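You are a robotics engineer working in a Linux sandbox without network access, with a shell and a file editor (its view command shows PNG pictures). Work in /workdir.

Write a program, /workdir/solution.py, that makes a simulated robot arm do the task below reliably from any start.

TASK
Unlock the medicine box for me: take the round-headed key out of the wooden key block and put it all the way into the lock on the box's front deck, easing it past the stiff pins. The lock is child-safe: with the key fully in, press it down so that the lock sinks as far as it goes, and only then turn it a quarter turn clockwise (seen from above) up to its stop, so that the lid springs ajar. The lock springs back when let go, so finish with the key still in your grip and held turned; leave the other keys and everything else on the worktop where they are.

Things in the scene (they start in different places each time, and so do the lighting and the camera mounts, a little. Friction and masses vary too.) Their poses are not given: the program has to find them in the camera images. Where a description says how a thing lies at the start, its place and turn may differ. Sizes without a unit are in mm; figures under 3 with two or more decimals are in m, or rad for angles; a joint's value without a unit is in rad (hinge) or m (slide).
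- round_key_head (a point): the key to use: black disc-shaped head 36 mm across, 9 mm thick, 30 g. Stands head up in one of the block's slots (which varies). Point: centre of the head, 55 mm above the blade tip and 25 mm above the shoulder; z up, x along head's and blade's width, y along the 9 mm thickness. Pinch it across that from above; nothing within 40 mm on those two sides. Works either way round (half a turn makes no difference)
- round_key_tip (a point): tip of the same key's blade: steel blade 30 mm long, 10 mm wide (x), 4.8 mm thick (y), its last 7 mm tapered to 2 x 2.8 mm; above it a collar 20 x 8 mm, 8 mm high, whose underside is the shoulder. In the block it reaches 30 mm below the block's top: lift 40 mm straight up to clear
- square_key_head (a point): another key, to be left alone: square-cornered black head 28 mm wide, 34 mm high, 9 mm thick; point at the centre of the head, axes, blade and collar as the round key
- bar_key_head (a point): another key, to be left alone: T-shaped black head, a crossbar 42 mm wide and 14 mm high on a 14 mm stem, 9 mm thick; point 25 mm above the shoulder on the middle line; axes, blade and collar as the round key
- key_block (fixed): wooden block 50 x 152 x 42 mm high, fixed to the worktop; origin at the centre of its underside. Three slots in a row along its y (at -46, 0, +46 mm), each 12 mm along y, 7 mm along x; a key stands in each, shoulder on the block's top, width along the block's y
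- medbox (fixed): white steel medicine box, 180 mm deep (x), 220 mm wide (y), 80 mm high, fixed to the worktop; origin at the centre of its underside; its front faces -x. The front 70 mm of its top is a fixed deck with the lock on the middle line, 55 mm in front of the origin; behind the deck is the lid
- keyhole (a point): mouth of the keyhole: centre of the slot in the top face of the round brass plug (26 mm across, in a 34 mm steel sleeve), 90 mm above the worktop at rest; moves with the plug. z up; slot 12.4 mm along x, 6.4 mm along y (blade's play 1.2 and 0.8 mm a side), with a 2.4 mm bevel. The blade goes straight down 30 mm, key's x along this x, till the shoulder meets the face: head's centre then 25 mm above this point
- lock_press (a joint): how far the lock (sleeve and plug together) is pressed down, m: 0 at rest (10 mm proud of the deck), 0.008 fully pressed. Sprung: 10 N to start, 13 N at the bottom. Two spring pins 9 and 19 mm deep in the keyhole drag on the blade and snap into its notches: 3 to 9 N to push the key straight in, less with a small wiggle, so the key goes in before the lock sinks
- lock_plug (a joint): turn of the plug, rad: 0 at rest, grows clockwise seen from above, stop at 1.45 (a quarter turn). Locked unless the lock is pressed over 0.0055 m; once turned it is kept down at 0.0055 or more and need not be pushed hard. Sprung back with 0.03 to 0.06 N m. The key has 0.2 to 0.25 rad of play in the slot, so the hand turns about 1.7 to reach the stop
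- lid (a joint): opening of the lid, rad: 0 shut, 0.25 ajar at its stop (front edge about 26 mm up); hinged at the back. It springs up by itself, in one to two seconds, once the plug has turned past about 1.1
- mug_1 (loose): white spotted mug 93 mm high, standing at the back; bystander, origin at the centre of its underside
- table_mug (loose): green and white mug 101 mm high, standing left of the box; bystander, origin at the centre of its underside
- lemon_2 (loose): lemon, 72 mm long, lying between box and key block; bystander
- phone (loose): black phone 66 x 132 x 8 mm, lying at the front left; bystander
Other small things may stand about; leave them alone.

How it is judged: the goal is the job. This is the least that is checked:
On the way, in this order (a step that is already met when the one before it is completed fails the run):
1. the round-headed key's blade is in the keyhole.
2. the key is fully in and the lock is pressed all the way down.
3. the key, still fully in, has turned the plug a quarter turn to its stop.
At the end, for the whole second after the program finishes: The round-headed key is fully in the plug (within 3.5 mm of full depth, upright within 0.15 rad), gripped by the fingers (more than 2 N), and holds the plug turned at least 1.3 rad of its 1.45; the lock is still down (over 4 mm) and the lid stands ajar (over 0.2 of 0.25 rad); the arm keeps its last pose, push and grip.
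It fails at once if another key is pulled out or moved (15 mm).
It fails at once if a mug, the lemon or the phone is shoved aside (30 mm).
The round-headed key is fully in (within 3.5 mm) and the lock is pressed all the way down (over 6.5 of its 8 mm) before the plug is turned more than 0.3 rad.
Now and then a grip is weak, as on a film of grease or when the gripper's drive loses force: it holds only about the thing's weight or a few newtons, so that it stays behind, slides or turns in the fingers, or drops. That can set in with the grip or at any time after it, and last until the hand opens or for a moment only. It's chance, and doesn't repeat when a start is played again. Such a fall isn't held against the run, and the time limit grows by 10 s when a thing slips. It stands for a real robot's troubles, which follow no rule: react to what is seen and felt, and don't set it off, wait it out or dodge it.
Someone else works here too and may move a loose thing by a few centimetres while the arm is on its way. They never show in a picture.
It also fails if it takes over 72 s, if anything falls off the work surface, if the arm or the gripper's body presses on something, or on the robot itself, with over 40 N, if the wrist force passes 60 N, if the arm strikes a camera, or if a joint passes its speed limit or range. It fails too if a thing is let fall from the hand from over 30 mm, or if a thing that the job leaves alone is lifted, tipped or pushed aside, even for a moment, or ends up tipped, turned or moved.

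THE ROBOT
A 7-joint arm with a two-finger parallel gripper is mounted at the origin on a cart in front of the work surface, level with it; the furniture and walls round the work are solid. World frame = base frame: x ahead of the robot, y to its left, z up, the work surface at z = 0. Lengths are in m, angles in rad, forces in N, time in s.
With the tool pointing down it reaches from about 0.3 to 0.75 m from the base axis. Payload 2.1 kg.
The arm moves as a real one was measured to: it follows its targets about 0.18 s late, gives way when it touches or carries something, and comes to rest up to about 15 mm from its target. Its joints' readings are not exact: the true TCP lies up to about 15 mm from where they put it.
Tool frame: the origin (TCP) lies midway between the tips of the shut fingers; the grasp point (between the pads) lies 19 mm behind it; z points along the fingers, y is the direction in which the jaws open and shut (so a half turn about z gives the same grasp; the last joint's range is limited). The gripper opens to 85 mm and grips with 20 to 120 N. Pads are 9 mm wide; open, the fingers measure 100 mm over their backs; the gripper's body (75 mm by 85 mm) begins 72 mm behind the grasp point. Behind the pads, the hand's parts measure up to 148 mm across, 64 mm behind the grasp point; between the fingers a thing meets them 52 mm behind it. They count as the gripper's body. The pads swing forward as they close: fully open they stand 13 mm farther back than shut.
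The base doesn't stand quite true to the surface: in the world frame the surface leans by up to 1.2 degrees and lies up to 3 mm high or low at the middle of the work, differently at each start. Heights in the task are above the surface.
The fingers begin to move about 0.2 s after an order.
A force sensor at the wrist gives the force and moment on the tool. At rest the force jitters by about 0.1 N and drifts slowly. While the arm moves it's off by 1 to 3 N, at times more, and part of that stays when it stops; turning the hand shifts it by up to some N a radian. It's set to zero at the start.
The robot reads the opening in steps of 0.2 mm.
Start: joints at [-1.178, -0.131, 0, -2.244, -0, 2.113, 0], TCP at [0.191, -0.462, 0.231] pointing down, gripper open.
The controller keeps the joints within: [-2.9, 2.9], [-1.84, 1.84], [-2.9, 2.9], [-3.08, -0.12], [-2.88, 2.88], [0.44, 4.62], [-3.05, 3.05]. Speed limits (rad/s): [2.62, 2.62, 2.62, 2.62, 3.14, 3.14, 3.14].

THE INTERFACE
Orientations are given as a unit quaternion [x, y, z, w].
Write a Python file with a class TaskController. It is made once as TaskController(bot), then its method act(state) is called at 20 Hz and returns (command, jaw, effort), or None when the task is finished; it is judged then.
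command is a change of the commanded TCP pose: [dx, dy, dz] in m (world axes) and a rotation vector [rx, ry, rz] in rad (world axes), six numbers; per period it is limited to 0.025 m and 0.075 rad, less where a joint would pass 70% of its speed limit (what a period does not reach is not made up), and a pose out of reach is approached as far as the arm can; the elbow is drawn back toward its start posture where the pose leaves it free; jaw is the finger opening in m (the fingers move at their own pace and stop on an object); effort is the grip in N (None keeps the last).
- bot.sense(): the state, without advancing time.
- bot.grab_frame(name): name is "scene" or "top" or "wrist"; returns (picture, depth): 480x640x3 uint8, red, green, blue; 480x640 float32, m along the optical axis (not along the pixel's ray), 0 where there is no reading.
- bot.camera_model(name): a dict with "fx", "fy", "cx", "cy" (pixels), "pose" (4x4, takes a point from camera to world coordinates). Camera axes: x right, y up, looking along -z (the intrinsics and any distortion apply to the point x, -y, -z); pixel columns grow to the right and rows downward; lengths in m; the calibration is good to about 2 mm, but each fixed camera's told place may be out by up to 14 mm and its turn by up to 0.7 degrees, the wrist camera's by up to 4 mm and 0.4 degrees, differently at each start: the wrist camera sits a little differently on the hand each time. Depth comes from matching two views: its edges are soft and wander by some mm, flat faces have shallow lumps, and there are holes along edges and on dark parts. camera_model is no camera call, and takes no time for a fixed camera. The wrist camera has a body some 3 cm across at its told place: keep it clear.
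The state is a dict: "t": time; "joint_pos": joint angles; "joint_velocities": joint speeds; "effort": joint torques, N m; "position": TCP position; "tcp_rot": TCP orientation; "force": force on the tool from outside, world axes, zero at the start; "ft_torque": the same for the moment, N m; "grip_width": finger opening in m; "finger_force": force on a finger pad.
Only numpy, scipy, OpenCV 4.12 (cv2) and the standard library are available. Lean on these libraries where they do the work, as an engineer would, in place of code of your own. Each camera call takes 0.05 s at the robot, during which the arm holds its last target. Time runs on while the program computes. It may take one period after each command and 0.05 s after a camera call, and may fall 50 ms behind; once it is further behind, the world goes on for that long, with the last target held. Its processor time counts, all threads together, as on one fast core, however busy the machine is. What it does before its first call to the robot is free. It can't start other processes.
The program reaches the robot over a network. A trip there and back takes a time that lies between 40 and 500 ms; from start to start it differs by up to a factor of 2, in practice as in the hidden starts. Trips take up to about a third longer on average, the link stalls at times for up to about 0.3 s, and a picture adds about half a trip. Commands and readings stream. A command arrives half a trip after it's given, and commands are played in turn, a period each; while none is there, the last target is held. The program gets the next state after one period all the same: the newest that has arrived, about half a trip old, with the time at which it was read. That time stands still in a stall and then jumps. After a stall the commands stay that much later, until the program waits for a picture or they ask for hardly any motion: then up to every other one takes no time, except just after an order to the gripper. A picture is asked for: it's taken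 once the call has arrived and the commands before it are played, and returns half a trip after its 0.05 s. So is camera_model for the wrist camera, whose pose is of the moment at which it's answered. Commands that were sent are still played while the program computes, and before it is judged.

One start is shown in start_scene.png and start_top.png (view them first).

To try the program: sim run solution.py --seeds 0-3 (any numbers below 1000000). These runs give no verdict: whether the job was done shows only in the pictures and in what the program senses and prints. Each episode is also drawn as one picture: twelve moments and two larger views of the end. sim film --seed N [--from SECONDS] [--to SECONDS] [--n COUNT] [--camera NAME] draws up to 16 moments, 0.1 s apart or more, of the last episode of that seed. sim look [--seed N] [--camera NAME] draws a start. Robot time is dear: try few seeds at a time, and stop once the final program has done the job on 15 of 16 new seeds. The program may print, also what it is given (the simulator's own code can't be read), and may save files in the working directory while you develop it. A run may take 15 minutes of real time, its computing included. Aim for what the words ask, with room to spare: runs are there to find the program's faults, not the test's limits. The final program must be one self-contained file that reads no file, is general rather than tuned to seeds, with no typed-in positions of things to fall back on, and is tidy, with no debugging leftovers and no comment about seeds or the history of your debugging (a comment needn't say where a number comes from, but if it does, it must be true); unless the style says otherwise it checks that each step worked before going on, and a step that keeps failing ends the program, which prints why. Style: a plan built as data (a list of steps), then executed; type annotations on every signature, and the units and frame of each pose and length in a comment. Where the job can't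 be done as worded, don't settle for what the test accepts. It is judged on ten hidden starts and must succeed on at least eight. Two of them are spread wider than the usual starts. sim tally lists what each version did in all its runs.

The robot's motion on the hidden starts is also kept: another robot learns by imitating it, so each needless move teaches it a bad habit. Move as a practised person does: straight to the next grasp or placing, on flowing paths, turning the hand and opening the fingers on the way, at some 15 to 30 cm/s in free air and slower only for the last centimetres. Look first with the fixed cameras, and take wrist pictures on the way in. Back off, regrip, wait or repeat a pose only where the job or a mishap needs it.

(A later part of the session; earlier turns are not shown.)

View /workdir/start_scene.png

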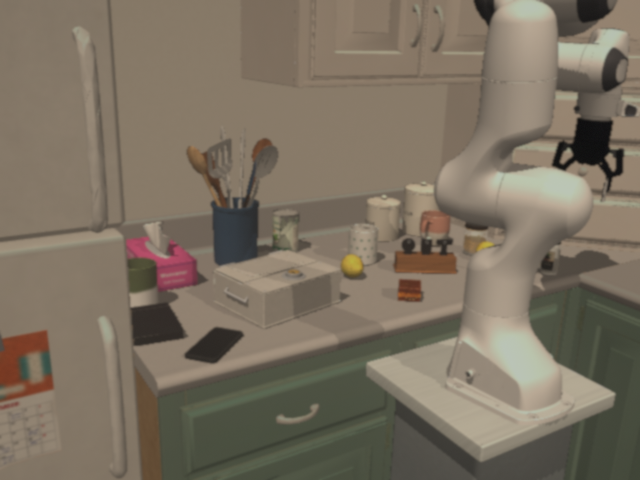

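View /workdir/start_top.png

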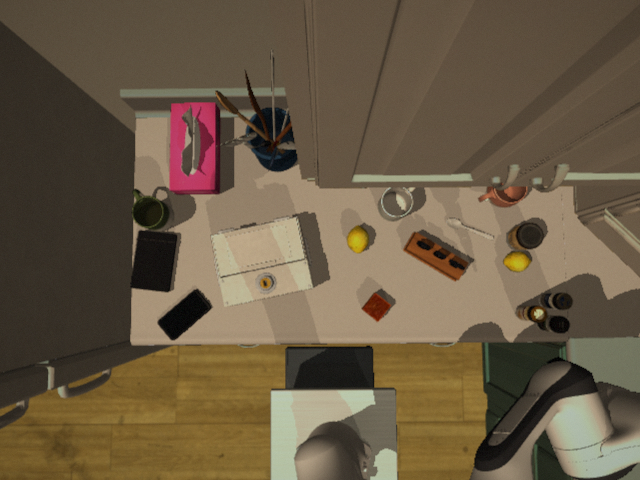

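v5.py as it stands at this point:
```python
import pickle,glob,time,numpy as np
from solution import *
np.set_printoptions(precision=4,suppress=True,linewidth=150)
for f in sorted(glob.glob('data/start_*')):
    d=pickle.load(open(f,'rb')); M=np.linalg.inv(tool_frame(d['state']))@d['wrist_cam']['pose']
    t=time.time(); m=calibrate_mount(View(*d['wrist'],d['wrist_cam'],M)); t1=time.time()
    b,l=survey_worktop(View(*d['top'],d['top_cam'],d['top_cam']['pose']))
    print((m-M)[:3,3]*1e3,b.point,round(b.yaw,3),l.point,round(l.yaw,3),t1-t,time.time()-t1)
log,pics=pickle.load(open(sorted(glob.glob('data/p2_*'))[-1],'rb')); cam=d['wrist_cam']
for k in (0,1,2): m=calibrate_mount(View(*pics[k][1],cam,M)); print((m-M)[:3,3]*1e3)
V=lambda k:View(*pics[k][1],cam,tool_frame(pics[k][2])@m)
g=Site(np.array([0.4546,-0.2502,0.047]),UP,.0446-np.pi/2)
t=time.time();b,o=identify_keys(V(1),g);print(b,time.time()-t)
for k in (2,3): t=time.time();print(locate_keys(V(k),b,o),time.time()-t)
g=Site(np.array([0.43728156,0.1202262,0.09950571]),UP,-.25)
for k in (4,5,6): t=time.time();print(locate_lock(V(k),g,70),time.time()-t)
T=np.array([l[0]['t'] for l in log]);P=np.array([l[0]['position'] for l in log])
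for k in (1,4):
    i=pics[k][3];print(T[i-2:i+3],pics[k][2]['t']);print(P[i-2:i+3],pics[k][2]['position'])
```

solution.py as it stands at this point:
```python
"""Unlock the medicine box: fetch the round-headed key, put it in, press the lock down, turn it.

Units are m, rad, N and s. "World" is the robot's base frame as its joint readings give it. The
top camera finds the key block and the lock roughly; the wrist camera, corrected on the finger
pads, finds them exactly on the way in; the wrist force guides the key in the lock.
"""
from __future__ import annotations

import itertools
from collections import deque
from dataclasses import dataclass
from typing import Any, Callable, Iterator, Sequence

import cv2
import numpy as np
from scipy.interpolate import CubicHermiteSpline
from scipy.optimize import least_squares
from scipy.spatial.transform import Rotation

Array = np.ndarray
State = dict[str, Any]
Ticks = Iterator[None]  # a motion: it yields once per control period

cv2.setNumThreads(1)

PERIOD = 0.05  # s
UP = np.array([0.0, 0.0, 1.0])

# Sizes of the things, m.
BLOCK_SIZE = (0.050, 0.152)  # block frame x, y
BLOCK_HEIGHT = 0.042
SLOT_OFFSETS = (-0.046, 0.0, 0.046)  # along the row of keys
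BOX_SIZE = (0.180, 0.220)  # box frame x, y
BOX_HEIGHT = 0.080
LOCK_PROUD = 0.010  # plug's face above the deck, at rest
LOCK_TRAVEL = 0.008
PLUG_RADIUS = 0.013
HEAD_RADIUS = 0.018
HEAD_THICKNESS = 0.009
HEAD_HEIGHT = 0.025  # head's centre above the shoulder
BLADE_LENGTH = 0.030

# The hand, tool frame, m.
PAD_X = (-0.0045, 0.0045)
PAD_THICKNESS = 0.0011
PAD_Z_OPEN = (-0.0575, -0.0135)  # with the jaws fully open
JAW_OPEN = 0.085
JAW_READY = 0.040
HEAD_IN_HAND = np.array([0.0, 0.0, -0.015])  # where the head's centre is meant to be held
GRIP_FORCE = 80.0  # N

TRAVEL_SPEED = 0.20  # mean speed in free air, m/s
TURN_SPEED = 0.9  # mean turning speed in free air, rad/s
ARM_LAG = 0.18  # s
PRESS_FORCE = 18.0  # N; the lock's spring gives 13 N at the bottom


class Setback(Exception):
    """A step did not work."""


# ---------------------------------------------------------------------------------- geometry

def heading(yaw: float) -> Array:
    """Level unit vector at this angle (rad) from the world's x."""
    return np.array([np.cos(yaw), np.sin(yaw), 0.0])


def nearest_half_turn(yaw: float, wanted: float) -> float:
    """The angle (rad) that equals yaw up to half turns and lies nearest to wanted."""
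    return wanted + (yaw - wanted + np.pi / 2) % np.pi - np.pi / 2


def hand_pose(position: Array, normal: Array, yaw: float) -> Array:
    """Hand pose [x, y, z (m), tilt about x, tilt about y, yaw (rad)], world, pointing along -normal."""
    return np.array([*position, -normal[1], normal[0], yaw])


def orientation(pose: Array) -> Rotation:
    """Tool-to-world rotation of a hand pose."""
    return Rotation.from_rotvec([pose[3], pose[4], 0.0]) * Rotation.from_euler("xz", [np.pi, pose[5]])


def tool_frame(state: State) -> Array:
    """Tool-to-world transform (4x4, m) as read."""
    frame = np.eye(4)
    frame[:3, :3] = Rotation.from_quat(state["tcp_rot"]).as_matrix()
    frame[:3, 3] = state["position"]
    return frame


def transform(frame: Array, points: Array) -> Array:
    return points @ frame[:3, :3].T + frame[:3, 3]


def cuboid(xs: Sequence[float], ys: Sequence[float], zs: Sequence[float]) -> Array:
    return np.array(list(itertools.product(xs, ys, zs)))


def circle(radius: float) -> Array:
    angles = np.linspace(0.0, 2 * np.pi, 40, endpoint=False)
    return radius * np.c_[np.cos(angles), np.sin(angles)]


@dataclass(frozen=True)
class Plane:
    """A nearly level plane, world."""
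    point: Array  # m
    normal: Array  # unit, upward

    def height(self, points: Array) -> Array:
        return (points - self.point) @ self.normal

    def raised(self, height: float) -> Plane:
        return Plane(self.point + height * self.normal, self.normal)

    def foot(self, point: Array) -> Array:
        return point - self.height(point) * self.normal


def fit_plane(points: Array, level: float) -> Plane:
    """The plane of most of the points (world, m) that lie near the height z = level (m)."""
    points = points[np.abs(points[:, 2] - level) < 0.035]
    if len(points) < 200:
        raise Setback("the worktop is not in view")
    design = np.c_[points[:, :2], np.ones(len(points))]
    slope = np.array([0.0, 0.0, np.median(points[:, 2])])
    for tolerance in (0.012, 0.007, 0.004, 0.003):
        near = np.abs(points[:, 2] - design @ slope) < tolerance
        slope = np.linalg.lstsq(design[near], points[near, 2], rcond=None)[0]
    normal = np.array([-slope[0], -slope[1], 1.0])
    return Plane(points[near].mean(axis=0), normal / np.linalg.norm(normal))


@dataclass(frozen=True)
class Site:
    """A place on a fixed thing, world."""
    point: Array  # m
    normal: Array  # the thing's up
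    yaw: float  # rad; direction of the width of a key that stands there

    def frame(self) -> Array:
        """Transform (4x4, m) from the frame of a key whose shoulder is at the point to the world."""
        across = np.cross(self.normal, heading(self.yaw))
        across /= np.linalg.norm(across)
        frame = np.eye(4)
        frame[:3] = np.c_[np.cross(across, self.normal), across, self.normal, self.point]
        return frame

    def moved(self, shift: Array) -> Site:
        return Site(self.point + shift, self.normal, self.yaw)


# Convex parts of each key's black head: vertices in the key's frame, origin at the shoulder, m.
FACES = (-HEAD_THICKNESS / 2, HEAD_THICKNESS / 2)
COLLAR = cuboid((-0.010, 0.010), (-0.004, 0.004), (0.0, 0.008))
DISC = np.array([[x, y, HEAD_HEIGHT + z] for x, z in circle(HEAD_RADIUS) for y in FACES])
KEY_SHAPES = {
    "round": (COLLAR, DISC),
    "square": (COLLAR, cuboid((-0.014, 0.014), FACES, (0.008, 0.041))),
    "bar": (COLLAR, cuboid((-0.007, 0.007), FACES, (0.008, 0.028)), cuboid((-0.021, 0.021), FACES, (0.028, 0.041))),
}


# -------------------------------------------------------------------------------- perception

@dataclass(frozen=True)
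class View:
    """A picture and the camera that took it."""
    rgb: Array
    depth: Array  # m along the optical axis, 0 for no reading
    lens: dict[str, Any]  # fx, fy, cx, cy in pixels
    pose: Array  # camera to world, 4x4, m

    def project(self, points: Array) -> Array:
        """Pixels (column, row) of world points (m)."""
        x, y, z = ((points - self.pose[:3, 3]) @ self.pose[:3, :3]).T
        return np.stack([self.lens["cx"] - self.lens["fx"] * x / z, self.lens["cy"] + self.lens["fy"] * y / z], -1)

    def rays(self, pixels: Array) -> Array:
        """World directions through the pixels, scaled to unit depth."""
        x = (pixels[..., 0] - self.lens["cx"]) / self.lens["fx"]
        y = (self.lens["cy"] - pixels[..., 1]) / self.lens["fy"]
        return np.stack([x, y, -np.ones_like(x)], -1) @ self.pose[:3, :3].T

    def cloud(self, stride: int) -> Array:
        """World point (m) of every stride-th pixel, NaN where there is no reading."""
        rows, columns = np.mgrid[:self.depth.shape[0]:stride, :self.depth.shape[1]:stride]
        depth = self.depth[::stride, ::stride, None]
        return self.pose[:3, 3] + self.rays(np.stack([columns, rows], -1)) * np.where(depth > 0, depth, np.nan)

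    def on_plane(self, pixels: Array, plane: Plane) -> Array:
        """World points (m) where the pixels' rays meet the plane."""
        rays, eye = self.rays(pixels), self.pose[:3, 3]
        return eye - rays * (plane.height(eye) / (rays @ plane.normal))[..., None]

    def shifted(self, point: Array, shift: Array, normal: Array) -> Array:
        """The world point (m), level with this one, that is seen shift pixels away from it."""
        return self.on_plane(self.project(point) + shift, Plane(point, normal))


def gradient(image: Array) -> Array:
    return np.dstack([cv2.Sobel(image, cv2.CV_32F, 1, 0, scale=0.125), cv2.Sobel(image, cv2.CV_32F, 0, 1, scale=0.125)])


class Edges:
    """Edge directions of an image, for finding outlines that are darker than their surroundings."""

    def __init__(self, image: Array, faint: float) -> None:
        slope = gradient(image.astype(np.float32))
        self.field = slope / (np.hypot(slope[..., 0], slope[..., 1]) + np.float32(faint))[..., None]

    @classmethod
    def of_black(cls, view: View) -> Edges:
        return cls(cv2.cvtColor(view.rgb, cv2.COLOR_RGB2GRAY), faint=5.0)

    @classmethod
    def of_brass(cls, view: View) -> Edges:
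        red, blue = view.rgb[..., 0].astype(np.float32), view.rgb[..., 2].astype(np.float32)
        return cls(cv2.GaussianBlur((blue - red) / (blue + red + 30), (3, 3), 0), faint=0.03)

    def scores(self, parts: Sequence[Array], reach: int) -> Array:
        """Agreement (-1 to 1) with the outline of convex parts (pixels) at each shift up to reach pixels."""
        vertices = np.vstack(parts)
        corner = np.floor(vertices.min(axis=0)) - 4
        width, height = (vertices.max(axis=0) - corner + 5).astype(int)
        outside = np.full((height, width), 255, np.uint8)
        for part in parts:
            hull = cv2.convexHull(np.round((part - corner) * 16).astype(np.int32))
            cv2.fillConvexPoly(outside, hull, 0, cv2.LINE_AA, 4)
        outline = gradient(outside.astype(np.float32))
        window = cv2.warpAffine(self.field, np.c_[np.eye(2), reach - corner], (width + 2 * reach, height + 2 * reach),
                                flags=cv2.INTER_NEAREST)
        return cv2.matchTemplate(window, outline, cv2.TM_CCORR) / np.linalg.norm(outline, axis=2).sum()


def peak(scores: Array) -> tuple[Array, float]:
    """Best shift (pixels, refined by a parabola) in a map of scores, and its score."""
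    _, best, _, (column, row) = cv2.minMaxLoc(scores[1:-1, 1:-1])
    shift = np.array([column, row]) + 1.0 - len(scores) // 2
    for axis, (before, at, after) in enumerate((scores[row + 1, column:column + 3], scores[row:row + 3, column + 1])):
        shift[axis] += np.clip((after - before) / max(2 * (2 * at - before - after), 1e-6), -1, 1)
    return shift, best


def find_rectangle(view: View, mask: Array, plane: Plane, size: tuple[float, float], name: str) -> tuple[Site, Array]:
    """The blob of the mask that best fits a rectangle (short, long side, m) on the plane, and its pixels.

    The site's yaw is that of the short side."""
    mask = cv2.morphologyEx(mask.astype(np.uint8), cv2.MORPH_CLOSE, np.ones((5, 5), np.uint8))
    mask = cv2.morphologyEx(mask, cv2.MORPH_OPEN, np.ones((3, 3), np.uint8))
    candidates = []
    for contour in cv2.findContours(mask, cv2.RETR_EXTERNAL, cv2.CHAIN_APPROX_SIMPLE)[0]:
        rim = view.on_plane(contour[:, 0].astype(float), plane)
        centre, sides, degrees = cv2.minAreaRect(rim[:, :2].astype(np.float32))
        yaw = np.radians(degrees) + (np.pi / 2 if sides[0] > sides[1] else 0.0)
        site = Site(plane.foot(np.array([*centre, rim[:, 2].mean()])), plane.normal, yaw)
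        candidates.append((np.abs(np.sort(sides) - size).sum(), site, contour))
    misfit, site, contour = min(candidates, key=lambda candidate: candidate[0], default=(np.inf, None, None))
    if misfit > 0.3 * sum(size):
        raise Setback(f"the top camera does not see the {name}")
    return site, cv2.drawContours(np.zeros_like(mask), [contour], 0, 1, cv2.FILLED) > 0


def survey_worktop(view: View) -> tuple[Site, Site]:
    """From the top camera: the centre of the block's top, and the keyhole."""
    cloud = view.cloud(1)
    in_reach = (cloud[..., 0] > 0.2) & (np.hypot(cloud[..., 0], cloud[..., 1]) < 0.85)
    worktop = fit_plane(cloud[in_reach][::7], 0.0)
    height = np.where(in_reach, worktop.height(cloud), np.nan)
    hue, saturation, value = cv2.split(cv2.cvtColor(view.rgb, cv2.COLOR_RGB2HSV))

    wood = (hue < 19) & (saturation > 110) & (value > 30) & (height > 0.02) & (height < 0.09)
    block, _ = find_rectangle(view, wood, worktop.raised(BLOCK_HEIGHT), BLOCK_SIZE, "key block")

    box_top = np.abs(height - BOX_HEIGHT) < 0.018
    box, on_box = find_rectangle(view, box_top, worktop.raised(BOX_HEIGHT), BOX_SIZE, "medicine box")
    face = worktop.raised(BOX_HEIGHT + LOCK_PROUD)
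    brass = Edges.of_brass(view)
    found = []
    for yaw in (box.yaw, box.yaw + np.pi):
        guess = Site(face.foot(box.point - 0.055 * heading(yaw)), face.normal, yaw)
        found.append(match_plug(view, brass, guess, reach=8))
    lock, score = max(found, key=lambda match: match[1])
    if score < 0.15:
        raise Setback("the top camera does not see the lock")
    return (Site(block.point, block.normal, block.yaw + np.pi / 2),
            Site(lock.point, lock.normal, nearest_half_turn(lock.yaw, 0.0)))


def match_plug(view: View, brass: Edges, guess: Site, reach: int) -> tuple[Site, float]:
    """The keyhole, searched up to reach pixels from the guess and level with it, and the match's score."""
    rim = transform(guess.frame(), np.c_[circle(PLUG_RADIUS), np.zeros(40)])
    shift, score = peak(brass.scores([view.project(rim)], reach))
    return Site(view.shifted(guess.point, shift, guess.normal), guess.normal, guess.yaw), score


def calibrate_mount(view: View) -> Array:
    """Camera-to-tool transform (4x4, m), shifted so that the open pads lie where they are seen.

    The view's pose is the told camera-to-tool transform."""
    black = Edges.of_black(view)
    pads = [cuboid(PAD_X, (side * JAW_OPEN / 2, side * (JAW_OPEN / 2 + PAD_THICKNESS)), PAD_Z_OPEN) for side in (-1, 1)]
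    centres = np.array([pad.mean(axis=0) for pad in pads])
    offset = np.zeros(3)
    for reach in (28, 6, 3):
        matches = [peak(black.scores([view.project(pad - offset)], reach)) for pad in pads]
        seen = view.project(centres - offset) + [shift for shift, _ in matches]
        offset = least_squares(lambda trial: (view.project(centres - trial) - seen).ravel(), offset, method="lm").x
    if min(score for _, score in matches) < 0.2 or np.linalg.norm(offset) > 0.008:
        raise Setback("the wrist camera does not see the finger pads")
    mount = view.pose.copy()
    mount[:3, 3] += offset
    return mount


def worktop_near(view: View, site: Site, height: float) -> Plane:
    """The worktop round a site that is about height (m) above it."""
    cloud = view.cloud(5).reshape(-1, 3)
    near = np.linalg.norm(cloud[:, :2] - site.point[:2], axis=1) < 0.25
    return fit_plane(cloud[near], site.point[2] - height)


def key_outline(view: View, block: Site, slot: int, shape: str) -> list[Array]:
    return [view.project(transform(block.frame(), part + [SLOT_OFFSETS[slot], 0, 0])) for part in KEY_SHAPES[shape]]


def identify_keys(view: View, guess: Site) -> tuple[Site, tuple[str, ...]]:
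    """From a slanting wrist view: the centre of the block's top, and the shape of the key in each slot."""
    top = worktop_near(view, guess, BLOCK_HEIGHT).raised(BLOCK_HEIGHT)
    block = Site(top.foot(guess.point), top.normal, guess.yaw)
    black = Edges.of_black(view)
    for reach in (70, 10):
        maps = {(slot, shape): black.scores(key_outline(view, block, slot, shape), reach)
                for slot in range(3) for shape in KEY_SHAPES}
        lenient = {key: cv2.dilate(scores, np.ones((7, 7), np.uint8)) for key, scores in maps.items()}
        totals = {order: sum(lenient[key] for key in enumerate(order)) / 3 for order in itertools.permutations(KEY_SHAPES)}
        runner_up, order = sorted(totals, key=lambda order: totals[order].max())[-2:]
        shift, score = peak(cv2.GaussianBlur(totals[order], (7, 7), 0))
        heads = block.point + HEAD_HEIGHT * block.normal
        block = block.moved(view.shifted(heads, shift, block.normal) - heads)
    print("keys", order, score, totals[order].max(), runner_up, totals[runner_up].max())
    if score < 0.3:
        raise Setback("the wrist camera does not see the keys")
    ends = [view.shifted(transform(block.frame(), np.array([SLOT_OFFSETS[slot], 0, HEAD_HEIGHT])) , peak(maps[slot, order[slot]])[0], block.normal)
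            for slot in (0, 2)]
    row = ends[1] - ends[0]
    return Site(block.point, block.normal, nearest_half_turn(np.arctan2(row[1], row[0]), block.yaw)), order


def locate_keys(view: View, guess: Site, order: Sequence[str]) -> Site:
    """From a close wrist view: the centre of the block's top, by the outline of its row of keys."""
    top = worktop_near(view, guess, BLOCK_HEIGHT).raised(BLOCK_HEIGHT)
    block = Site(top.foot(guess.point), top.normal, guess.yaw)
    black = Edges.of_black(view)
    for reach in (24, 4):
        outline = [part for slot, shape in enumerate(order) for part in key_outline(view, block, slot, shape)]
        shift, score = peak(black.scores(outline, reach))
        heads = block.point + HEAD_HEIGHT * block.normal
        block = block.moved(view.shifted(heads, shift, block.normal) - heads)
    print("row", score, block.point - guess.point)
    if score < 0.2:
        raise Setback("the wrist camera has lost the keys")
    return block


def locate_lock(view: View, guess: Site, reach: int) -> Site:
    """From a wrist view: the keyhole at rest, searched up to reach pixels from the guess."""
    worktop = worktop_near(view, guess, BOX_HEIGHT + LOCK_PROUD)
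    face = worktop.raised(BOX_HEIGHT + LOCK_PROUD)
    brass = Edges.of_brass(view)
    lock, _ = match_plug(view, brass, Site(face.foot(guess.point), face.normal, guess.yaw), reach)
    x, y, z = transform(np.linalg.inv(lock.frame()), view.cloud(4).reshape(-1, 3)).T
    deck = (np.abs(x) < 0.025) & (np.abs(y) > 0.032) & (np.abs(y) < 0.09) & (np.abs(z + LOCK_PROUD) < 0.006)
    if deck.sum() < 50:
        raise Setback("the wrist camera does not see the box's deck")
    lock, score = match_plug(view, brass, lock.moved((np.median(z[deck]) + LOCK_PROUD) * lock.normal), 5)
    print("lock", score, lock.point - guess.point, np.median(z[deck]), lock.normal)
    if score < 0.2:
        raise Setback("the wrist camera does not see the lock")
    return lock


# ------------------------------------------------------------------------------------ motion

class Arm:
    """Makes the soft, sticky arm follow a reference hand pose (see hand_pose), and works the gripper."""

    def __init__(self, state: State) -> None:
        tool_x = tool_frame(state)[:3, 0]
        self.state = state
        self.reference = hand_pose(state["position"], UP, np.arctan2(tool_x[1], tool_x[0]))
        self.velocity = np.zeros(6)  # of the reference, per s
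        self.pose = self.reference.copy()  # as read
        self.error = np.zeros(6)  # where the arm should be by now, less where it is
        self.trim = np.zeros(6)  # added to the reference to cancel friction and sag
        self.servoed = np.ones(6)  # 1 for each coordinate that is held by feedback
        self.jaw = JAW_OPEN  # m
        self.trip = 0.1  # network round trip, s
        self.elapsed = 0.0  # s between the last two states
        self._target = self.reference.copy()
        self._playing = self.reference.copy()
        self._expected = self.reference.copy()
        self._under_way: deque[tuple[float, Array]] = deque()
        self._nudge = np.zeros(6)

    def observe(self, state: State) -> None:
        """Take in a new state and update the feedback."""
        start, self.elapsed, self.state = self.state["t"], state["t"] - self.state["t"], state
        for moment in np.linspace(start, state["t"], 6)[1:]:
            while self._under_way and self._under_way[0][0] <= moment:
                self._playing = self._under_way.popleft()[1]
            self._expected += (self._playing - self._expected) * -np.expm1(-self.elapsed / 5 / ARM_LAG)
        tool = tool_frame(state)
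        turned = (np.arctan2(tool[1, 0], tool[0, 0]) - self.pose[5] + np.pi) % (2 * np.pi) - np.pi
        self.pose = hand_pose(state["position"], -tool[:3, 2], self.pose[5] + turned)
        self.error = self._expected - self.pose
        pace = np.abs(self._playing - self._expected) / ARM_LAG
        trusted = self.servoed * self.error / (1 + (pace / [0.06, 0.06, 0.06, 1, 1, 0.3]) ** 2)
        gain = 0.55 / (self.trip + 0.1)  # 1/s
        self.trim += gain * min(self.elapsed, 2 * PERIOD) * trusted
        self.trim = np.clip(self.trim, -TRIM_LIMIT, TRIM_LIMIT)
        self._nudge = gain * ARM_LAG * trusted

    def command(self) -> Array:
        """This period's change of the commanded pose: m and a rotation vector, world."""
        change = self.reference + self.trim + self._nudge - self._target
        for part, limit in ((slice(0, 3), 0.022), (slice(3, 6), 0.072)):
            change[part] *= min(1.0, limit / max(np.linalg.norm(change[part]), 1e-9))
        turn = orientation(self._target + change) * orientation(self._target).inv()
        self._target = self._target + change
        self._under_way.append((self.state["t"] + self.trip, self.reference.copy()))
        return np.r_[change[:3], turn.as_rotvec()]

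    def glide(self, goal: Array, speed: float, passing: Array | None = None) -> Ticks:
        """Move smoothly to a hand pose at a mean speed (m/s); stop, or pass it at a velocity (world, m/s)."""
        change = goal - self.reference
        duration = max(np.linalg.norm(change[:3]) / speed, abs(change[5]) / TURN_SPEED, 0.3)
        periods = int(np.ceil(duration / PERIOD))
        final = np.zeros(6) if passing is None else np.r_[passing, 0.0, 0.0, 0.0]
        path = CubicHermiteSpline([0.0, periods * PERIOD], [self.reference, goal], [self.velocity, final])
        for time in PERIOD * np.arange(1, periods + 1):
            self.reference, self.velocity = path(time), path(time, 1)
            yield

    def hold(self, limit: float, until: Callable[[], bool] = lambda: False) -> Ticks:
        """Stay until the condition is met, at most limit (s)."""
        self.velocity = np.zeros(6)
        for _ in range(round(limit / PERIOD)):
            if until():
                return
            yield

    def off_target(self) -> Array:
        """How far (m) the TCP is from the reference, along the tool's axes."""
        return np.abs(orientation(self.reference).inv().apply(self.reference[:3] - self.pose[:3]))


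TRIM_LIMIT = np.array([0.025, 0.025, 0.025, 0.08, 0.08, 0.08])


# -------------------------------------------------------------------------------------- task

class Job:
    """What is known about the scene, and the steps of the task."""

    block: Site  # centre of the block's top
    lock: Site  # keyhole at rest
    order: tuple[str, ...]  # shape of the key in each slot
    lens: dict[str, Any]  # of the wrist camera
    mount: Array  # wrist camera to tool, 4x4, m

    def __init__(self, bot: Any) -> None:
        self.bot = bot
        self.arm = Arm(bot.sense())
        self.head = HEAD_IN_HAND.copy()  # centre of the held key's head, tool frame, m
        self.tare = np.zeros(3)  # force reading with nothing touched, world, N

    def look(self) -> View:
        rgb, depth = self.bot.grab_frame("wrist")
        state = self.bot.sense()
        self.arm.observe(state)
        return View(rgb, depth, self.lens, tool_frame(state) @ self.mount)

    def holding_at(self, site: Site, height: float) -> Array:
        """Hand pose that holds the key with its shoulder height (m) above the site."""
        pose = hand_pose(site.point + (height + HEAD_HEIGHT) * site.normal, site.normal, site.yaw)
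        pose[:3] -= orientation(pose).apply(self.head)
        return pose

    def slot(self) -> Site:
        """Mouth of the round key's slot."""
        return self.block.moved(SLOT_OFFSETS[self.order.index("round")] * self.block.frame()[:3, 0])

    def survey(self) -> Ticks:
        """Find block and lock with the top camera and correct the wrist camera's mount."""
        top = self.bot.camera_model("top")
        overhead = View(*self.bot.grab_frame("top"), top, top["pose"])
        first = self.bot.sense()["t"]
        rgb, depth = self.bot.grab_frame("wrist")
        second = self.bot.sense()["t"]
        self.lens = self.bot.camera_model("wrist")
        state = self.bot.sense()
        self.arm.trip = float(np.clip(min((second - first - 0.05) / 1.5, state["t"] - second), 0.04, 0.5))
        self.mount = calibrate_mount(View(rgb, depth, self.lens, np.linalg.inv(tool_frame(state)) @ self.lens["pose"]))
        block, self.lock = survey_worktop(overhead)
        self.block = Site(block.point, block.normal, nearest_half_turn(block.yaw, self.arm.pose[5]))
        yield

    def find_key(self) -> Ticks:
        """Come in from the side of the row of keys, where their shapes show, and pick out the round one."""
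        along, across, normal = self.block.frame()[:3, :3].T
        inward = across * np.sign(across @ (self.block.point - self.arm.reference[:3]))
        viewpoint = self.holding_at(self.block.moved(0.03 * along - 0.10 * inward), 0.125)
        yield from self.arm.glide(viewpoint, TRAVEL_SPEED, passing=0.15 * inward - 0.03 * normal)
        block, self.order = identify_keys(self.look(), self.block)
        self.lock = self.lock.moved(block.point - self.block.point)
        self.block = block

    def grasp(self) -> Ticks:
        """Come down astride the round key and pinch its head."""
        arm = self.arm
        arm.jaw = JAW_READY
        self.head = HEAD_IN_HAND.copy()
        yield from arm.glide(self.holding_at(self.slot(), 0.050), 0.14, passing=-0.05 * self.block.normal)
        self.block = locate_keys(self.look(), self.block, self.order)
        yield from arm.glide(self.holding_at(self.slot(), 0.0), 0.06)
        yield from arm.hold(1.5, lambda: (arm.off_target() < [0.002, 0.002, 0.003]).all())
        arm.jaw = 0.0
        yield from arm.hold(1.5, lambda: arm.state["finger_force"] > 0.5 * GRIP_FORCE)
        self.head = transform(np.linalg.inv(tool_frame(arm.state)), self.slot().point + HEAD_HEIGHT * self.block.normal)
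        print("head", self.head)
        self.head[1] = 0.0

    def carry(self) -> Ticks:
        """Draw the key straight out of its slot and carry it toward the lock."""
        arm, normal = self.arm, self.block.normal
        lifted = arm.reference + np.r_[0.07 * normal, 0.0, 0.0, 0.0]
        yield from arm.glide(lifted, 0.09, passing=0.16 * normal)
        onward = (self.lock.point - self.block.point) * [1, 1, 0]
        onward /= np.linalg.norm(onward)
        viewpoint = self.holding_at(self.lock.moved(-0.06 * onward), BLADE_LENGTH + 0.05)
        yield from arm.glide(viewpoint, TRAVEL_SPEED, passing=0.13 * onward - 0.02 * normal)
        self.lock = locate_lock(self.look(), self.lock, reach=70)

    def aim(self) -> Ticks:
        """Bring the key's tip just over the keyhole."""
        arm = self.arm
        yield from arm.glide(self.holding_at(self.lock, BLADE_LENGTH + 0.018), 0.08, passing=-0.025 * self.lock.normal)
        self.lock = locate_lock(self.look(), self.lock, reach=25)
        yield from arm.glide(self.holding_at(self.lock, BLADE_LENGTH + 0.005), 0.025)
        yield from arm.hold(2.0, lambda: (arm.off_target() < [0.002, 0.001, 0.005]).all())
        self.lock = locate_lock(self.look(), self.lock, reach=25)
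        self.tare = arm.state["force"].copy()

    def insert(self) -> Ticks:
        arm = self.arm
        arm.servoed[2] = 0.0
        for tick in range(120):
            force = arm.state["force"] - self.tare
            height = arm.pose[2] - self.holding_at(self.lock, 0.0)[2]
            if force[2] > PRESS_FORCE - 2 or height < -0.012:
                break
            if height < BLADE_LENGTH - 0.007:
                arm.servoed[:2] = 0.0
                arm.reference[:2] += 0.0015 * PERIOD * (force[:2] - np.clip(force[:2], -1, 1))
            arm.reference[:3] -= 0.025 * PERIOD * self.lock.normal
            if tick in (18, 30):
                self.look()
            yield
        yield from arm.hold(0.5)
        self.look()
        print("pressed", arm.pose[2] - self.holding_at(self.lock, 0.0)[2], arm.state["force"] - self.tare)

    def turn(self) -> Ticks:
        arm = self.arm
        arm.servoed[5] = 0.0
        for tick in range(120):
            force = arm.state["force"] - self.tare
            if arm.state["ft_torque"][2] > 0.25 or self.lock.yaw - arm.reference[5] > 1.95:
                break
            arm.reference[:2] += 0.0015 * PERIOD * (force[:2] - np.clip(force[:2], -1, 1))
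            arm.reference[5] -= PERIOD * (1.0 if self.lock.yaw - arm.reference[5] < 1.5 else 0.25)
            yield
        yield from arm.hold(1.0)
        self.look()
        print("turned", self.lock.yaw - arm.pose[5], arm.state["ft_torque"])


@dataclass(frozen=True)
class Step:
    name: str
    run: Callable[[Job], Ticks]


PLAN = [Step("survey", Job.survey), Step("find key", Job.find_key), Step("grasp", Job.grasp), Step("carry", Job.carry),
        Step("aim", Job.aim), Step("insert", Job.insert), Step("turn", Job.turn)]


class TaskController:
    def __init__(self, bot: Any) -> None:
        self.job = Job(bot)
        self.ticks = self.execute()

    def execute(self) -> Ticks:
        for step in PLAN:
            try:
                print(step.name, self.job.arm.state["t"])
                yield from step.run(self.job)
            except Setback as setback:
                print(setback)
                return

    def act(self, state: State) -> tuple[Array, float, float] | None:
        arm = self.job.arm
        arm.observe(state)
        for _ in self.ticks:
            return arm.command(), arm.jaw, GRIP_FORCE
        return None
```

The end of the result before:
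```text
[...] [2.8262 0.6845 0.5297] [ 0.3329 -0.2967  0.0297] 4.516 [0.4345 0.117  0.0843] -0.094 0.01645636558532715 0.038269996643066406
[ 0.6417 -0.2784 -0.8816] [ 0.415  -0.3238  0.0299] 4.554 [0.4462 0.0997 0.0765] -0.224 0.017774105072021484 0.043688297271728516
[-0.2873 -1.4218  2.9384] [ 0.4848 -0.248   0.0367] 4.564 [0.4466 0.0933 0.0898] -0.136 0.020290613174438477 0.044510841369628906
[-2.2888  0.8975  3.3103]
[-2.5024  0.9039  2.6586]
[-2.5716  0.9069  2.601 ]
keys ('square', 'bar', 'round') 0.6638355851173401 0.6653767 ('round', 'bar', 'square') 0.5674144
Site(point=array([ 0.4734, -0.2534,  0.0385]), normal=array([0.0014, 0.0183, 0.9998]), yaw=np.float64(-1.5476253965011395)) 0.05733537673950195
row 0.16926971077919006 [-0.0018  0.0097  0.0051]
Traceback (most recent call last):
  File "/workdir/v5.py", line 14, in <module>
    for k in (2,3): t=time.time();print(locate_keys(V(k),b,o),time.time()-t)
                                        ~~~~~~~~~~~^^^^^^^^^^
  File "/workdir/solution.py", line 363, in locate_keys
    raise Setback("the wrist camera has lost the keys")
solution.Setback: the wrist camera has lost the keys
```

```bash
cd /workdir; python3 - <<'E'
import re
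s=open('solution.py').read()
s=s.replace("def calibrate_mount(view: View) -> Array:","def calibrate_mount(view: View, opening: float) -> Array:")
s=s.replace("(side * JAW_OPEN / 2, side * (JAW_OPEN / 2 + PAD_THICKNESS))","side * (opening / 2 + PAD_Y)")
s=s.replace("PAD_THICKNESS = 0.0011","PAD_Y = np.array([0.0002, 0.0013])  # outward from the opening as read")
s=s.replace('@ self.lens["pose"]))','@ self.lens["pose"]), state["grip_width"])')
s=s.replace("if score < 0.2:\n        raise Setback(\"the wrist camera has lost","if score < 0.1:\n        raise Setback(\"the wrist camera has lost")
open('solution.py','w').write(s)
s=open('v5.py').read()
s=s.replace("d['wrist_cam'],M))","d['wrist_cam'],M),.0855)").replace("cam,M))","cam,M),pics[k][2]['grip_width'])")
s+='''
def ov(v,b):
    im=v.rgb[...,::-1].copy()
    for sl,sh in enumerate(o):
        for p in key_outline(v,b,sl,sh): cv2.polylines(im,[cv2.convexHull((p*16).astype('i4'))],True,(0,255,0),1,cv2.LINE_AA,4)
    return im
cv2.imwrite('a.png',cv2.resize(np.hstack([ov(V(1),b)[0:450,420:620],ov(V(2),locate_keys(V(2),b,o))[:450,220:420],ov(V(3),locate_keys(V(3),b,o))[:450,200:400]]),None,fx=2.5,fy=2.5))
'''
open('v5.py','w').write(s)
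E
python3 v5.py
```

View /workdir/a.png

```text
[-0.6953 -0.2652  2.5292] [ 0.4649 -0.2124  0.042 ] 4.447 [0.408  0.1097 0.0888] 0.04 0.023502349853515625 0.042592525482177734
[-2.9606  0.7916  2.1067] [ 0.4535 -0.2501  0.0471] 1.644 [0.4387 0.1198 0.0994] -0.246 0.017780542373657227 0.03413200378417969
[-2.4553 -3.1898  1.1813] [ 0.4838 -0.2454  0.034 ] 4.519 [0.4891 0.1659 0.0848] 0.222 0.017194032669067383 0.03285646438598633
[-3.6068  0.1195  0.0958] [ 0.4776 -0.2438  0.0483] 4.435 [0.4566 0.1948 0.1042] -0.23 0.018033504486083984 0.03541970252990723
[-1.0062  0.8064  3.8004] [ 0.3868 -0.3572  0.0486] 4.615 [0.4123 0.103  0.095 ] -0.047 0.01708197593688965 0.03325605392456055
[ 2.1257  0.5911 -0.6773] [ 0.3329 -0.2967  0.0297] 4.516 [0.4345 0.117  0.0843] -0.094 0.01795816421508789 0.03370046615600586
[ 0.0271 -0.3934 -2.3635] [ 0.415  -0.3238  0.0299] 4.554 [0.4462 0.0997 0.0765] -0.224 0.01640009880065918 0.031167268753051758
[-1.0154 -1.5387  1.7451] [ 0.4848 -0.248   0.0367] 4.564 [0.4466 0.0933 0.0898] -0.136 0.015721559524536133 0.036040306091308594
[-2.974   0.7989  2.1151]
[-2.9765  0.8607  1.9196]
[-3.0257  0.8599  1.8887]
keys ('square', 'bar', 'round') 0.6644314527511597 0.6660253 ('round', 'bar', 'square') 0.5678017
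Site(point=array([ 0.4734, -0.2529,  0.0392]), normal=array([0.0014, 0.0183, 0.9998]), yaw=np.float64(-1.5483032450441294)) 0.0571436882019043
row 0.16639907658100128 [-0.0017  0.0096  0.0051]
Site(point=array([ 0.4717, -0.2433,  0.0443]), normal=array([-0.0044,  0.0102,  0.9999]), yaw=np.float64(-1.5483032450441294)) 0.014284372329711914
row 0.17697304487228394 [ 0.0012 -0.0028  0.0052]
Site(point=array([ 0.4746, -0.2557,  0.0444]), normal=array([-0.0048,  0.0101,  0.9999]), yaw=np.float64(-1.5483032450441294)) 0.016325712203979492
lock 0.7384306192398071 [-0.0023  0.0063 -0.0029] -0.00849462054513711 [-0.0175  0.0032  0.9998]
Site(point=array([0.4349, 0.1265, 0.0966]), normal=array([-0.0175,  0.0032,  0.9998]), yaw=-0.25) 0.0168914794921875
lock 0.7166168689727783 [ 0.0025 -0.0044 -0.0018] -0.00853876180774301 [-0.0195 -0.0006  0.9998]
Site(point=array([0.4397, 0.1158, 0.0977]), normal=array([-0.0195, -0.0006,  0.9998]), yaw=-0.25) 0.013558387756347656
lock 0.7056445479393005 [ 0.0019 -0.0038 -0.002 ] -0.008564964651643664 [-0.0195 -0.0005  0.9998]
Site(point=array([0.4392, 0.1164, 0.0975]), normal=array([-0.0195, -0.0005,  0.9998]), yaw=-0.25) 0.013774871826171875
[1.3333 1.3833 1.425  1.6333 1.6833] 1.5833
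[[ 0.2891 -0.3904  0.2118]
 [ 0.3013 -0.3803  0.2095]
 [ 0.3114 -0.3716  0.2078]
 [ 0.3579 -0.3281  0.2016]
 [ 0.3651 -0.3206  0.2007]] [ 0.3481 -0.3377  0.2028]
[7.65   7.7    7.75   7.9333 7.975 ] 7.8833
[[0.4506 0.0351 0.1849]
 [0.4497 0.0465 0.1852]
 [0.4485 0.057  0.1852]
 [0.4435 0.0872 0.185 ]
 [0.4427 0.0911 0.1849]] [0.4447 0.0807 0.185 ]
row 0.16639907658100128 [-0.0017  0.0096  0.0051]
row 0.17697304487228394 [ 0.0012 -0.0028  0.0052]
```

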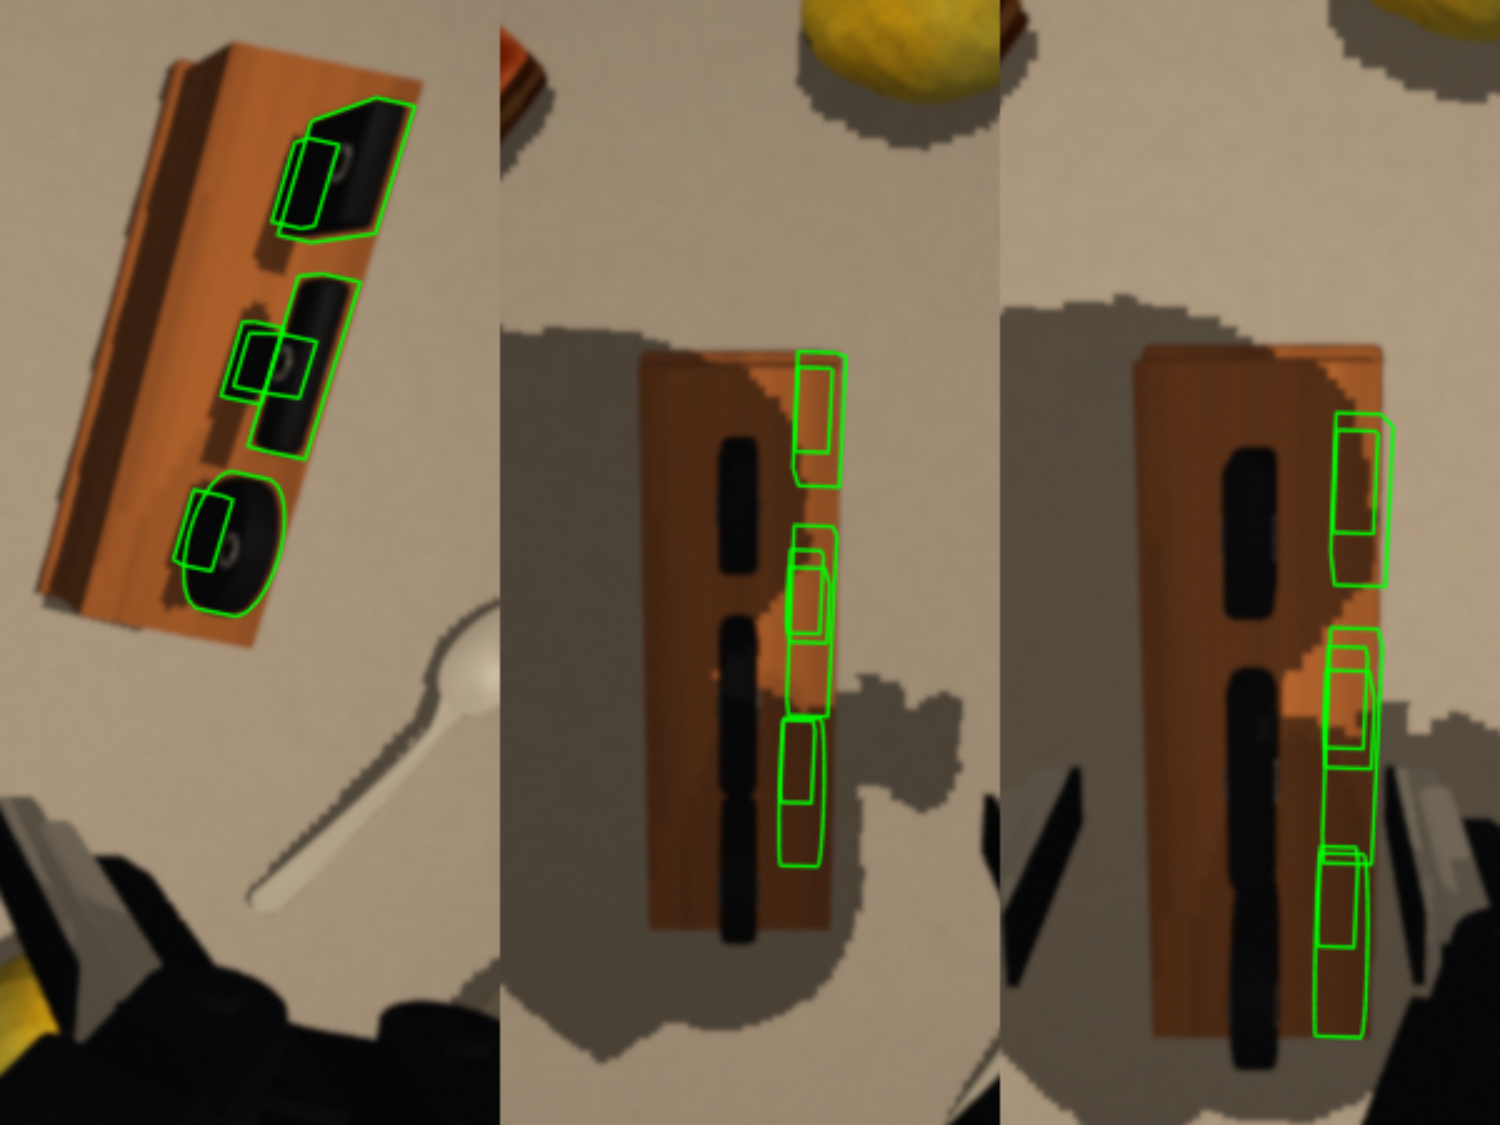

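```bash
cd /workdir; python3 - <<'E'
s=open('solution.py').read()
a=s.index("    def look(self)"); b=s.index("    def holding_at")
s=s[:a]+'''    def look(self) -> View:
        """Take a wrist picture, with the hand's pose interpolated to the moment of the exposure."""
        arm = self.arm
        arm.observe(self.bot.sense())
        before = arm.pose
        rgb, depth = self.bot.grab_frame("wrist")
        arm.observe(self.bot.sense())
        age = min(1.0, (0.05 + arm.trip / 2) / max(arm.elapsed, 1e-3))  # as a share of the time between the states
        pose = arm.pose + age * (before - arm.pose)
        tool = tool_frame({"position": pose[:3], "tcp_rot": orientation(pose).as_quat()})
        return View(rgb, depth, self.lens, tool @ self.mount)

'''+s[b:]
s=s.replace("for reach in (24, 4):","for reach in (50, 4):").replace("if score < 0.1:\n        raise Setback(\"the wrist camera has lost","if score < 0.25:\n        raise Setback(\"the wrist camera has lost").replace("reach=25)","reach=45)")
open('solution.py','w').write(s)
E
cat >> v5.py <<'E'
for k in (5,6):
    v=V(k);l=locate_lock(v,g,70);x,y,z=transform(np.linalg.inv(l.frame()),v.cloud(1).reshape(-1,3)).T;r=np.hypot(x,y)
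    print([round(float(np.median(z[(r>a)&(r<a+.002)&(abs(z)<.02)]))*1e3,1) for a in np.arange(.006,.034,.002)])
    print([(rad,round(peak(Edges.of_brass(v).scores([v.project(transform(l.frame(),np.c_[circle(rad),np.zeros(40)]))],4))[1],3)) for rad in (.012,.0125,.013,.0135,.014)])
v=V(3);b=locate_keys(v,b,o);x,y,z=transform(np.linalg.inv(b.frame()),v.cloud(1).reshape(-1,3)).T;print(np.median(z[(abs(x)<.06)&(abs(y)>.012)&(abs(y)<.02)&(abs(z)<.01)]))
E
python3 v5.py | tail -9
cat > mkdev.py <<'E'
import sys
src=open('solution.py').read()
tail='''
import pickle as _pk, time as _tm
np.set_printoptions(precision=4,suppress=True,linewidth=160)
_Base=TaskController
_look=Job.look
def _logged(self):
    v=_look(self); _L['pics'].append(dict(t=self.arm.state['t'],rgb=v.rgb,depth=v.depth,pose=v.pose,lens=v.lens,state=dict(self.arm.state),mount=self.mount,head=self.head.copy())); return v
Job.look=_logged
_L={'pics':[],'log':[]}
def fault(job,state,out): return out
class TaskController(_Base):
    def __init__(self,bot):
        _L['pics'].clear();_L['log'].clear(); super().__init__(bot)
    def act(self,state):
        out=super().act(state); a=self.job.arm
        _L['log'].append(dict(state,ref=a.reference.copy(),pose=a.pose.copy(),err=a.error.copy(),trim=a.trim.copy(),jaw=a.jaw))
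        if out is None:
            for k in ('lock','block'): _L[k]=vars(getattr(self.job,k)) if hasattr(self.job,k) else None
            fn='data/run_%d.pkl'%(_tm.time_ns()//1000%10**12); _pk.dump(_L,open(fn,'wb')); print('saved',fn,'trip %.3f'%a.trip,'t %.1f'%state['t'])
            return None
        return fault(self.job,state,out)
'''
open('dev.py','w').write(src+tail+(open(sys.argv[1]).read() if len(sys.argv)>1 else ''))
E
python3 mkdev.py; sim run dev.py --seeds 0-1
```

```text
row 0.3771573305130005 [-0.0168 -0.0106  0.0052]
lock 0.7166168689727783 [ 0.0025 -0.0044 -0.0018] -0.00853876180774301 [-0.0195 -0.0006  0.9998]
[-1.1, -0.2, -0.0, -0.2, -0.4, -4.4, -7.7, -7.9, -8.3, -8.9, -9.8, -9.9, -9.9, -10.0, -10.1]
[(0.012, 0.756), (0.0125, 0.777), (0.013, 0.719), (0.0135, 0.571), (0.014, 0.381)]
lock 0.7056445479393005 [ 0.0019 -0.0038 -0.002 ] -0.008564964651643664 [-0.0195 -0.0005  0.9998]
[-0.9, -0.1, 0.1, -0.2, -0.1, -3.3, -7.8, -8.0, -8.2, -8.9, -9.8, -10.0, -10.0, -10.0, -10.0]
[(0.012, 0.714), (0.0125, 0.763), (0.013, 0.706), (0.0135, 0.53), (0.014, 0.355)]
row 0.3771573305130005 [-0.0168 -0.0106  0.0052]
0.00126565632827361
seed 0: ran (17.83 s, 0.12 s of it while the program computed)
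  peaks (forces smoothed over 0.04 s; joint_speed as a share of its limit): {'wrist_N': 28.85, 'joint_speed': 0.32}
  printed:
    survey 0.0
    find key 0.45
    keys ('square', 'bar', 'round') 0.6841333508491516 0.6878519 ('round', 'bar', 'square') 0.5843189
    grasp 1.875
    row 0.5643373131752014 [-0.0005  0.0025  0.0008]
    head [ 0.0008  0.0025 -0.0164]
    carry 4.4083
    lock 0.743416965007782 [-0.0011  0.0089  0.0008] -0.008503129291147077 [-0.0176  0.0056  0.9998]
    aim 7.1417
    lock 0.5563519597053528 [0.0001 0.0028 0.0016] -0.008495178467398494 [-0.0192 -0.0002  0.9998]
    lock 0.5848258137702942 [-0.0006 -0.0002  0.    ] -0.008554041901497215 [-0.0182  0.0009  0.9998]
    insert 9.0083
    pressed 0.003678260082740137 [-3.0663 -1.2194 18.5756]
    turn 12.4
    turned 1.832998645634369 [-0.8428  0.6561  0.3424]
    saved data/run_214265986854.pkl trip 0.050 t 16.3
seed 1: ran (20.14 s, 0.11 s of it while the program computed)
  peaks (forces smoothed over 0.04 s; joint_speed as a share of its limit): {'wrist_N': 21.63, 'joint_speed': 0.34}
  printed:
    survey 0.0
    find key 0.5083
    keys ('square', 'bar', 'round') 0.5075104832649231 0.5097099 ('bar', 'square', 'round') 0.39093563
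    grasp 2.1583
    row 0.5375043153762817 [-0.0014  0.0025 -0.001 ]
    head [-0.0008  0.0006 -0.0173]
    carry 4.95
    lock 0.697070300579071 [ 0.002   0.0063 -0.0043] -0.008886294419462905 [-0.005   0.0111  0.9999]
    aim 8.1333
    lock 0.6079347133636475 [-0.0008  0.0038  0.0017] -0.008833466560174225 [-0.0063  0.0049  1.    ]
    lock 0.5658872723579407 [-0.0004  0.0012 -0.0004] -0.008811387450834256 [-0.0069  0.0064  1.    ]
    insert 10.4583
    pressed -0.00959245411570353 [-4.6971 -0.4535 18.0907]
    turn 14.4083
    turned 1.8663126199531406 [-0.7012  0.2794  0.3353]
    saved data/run_214263597246.pkl trip 0.083 t 18.6
seed 0 drawn, picture: /workdir/pics/film_11_0.png
seed 1 drawn, picture: /workdir/pics/film_11_1.png
2 run
```

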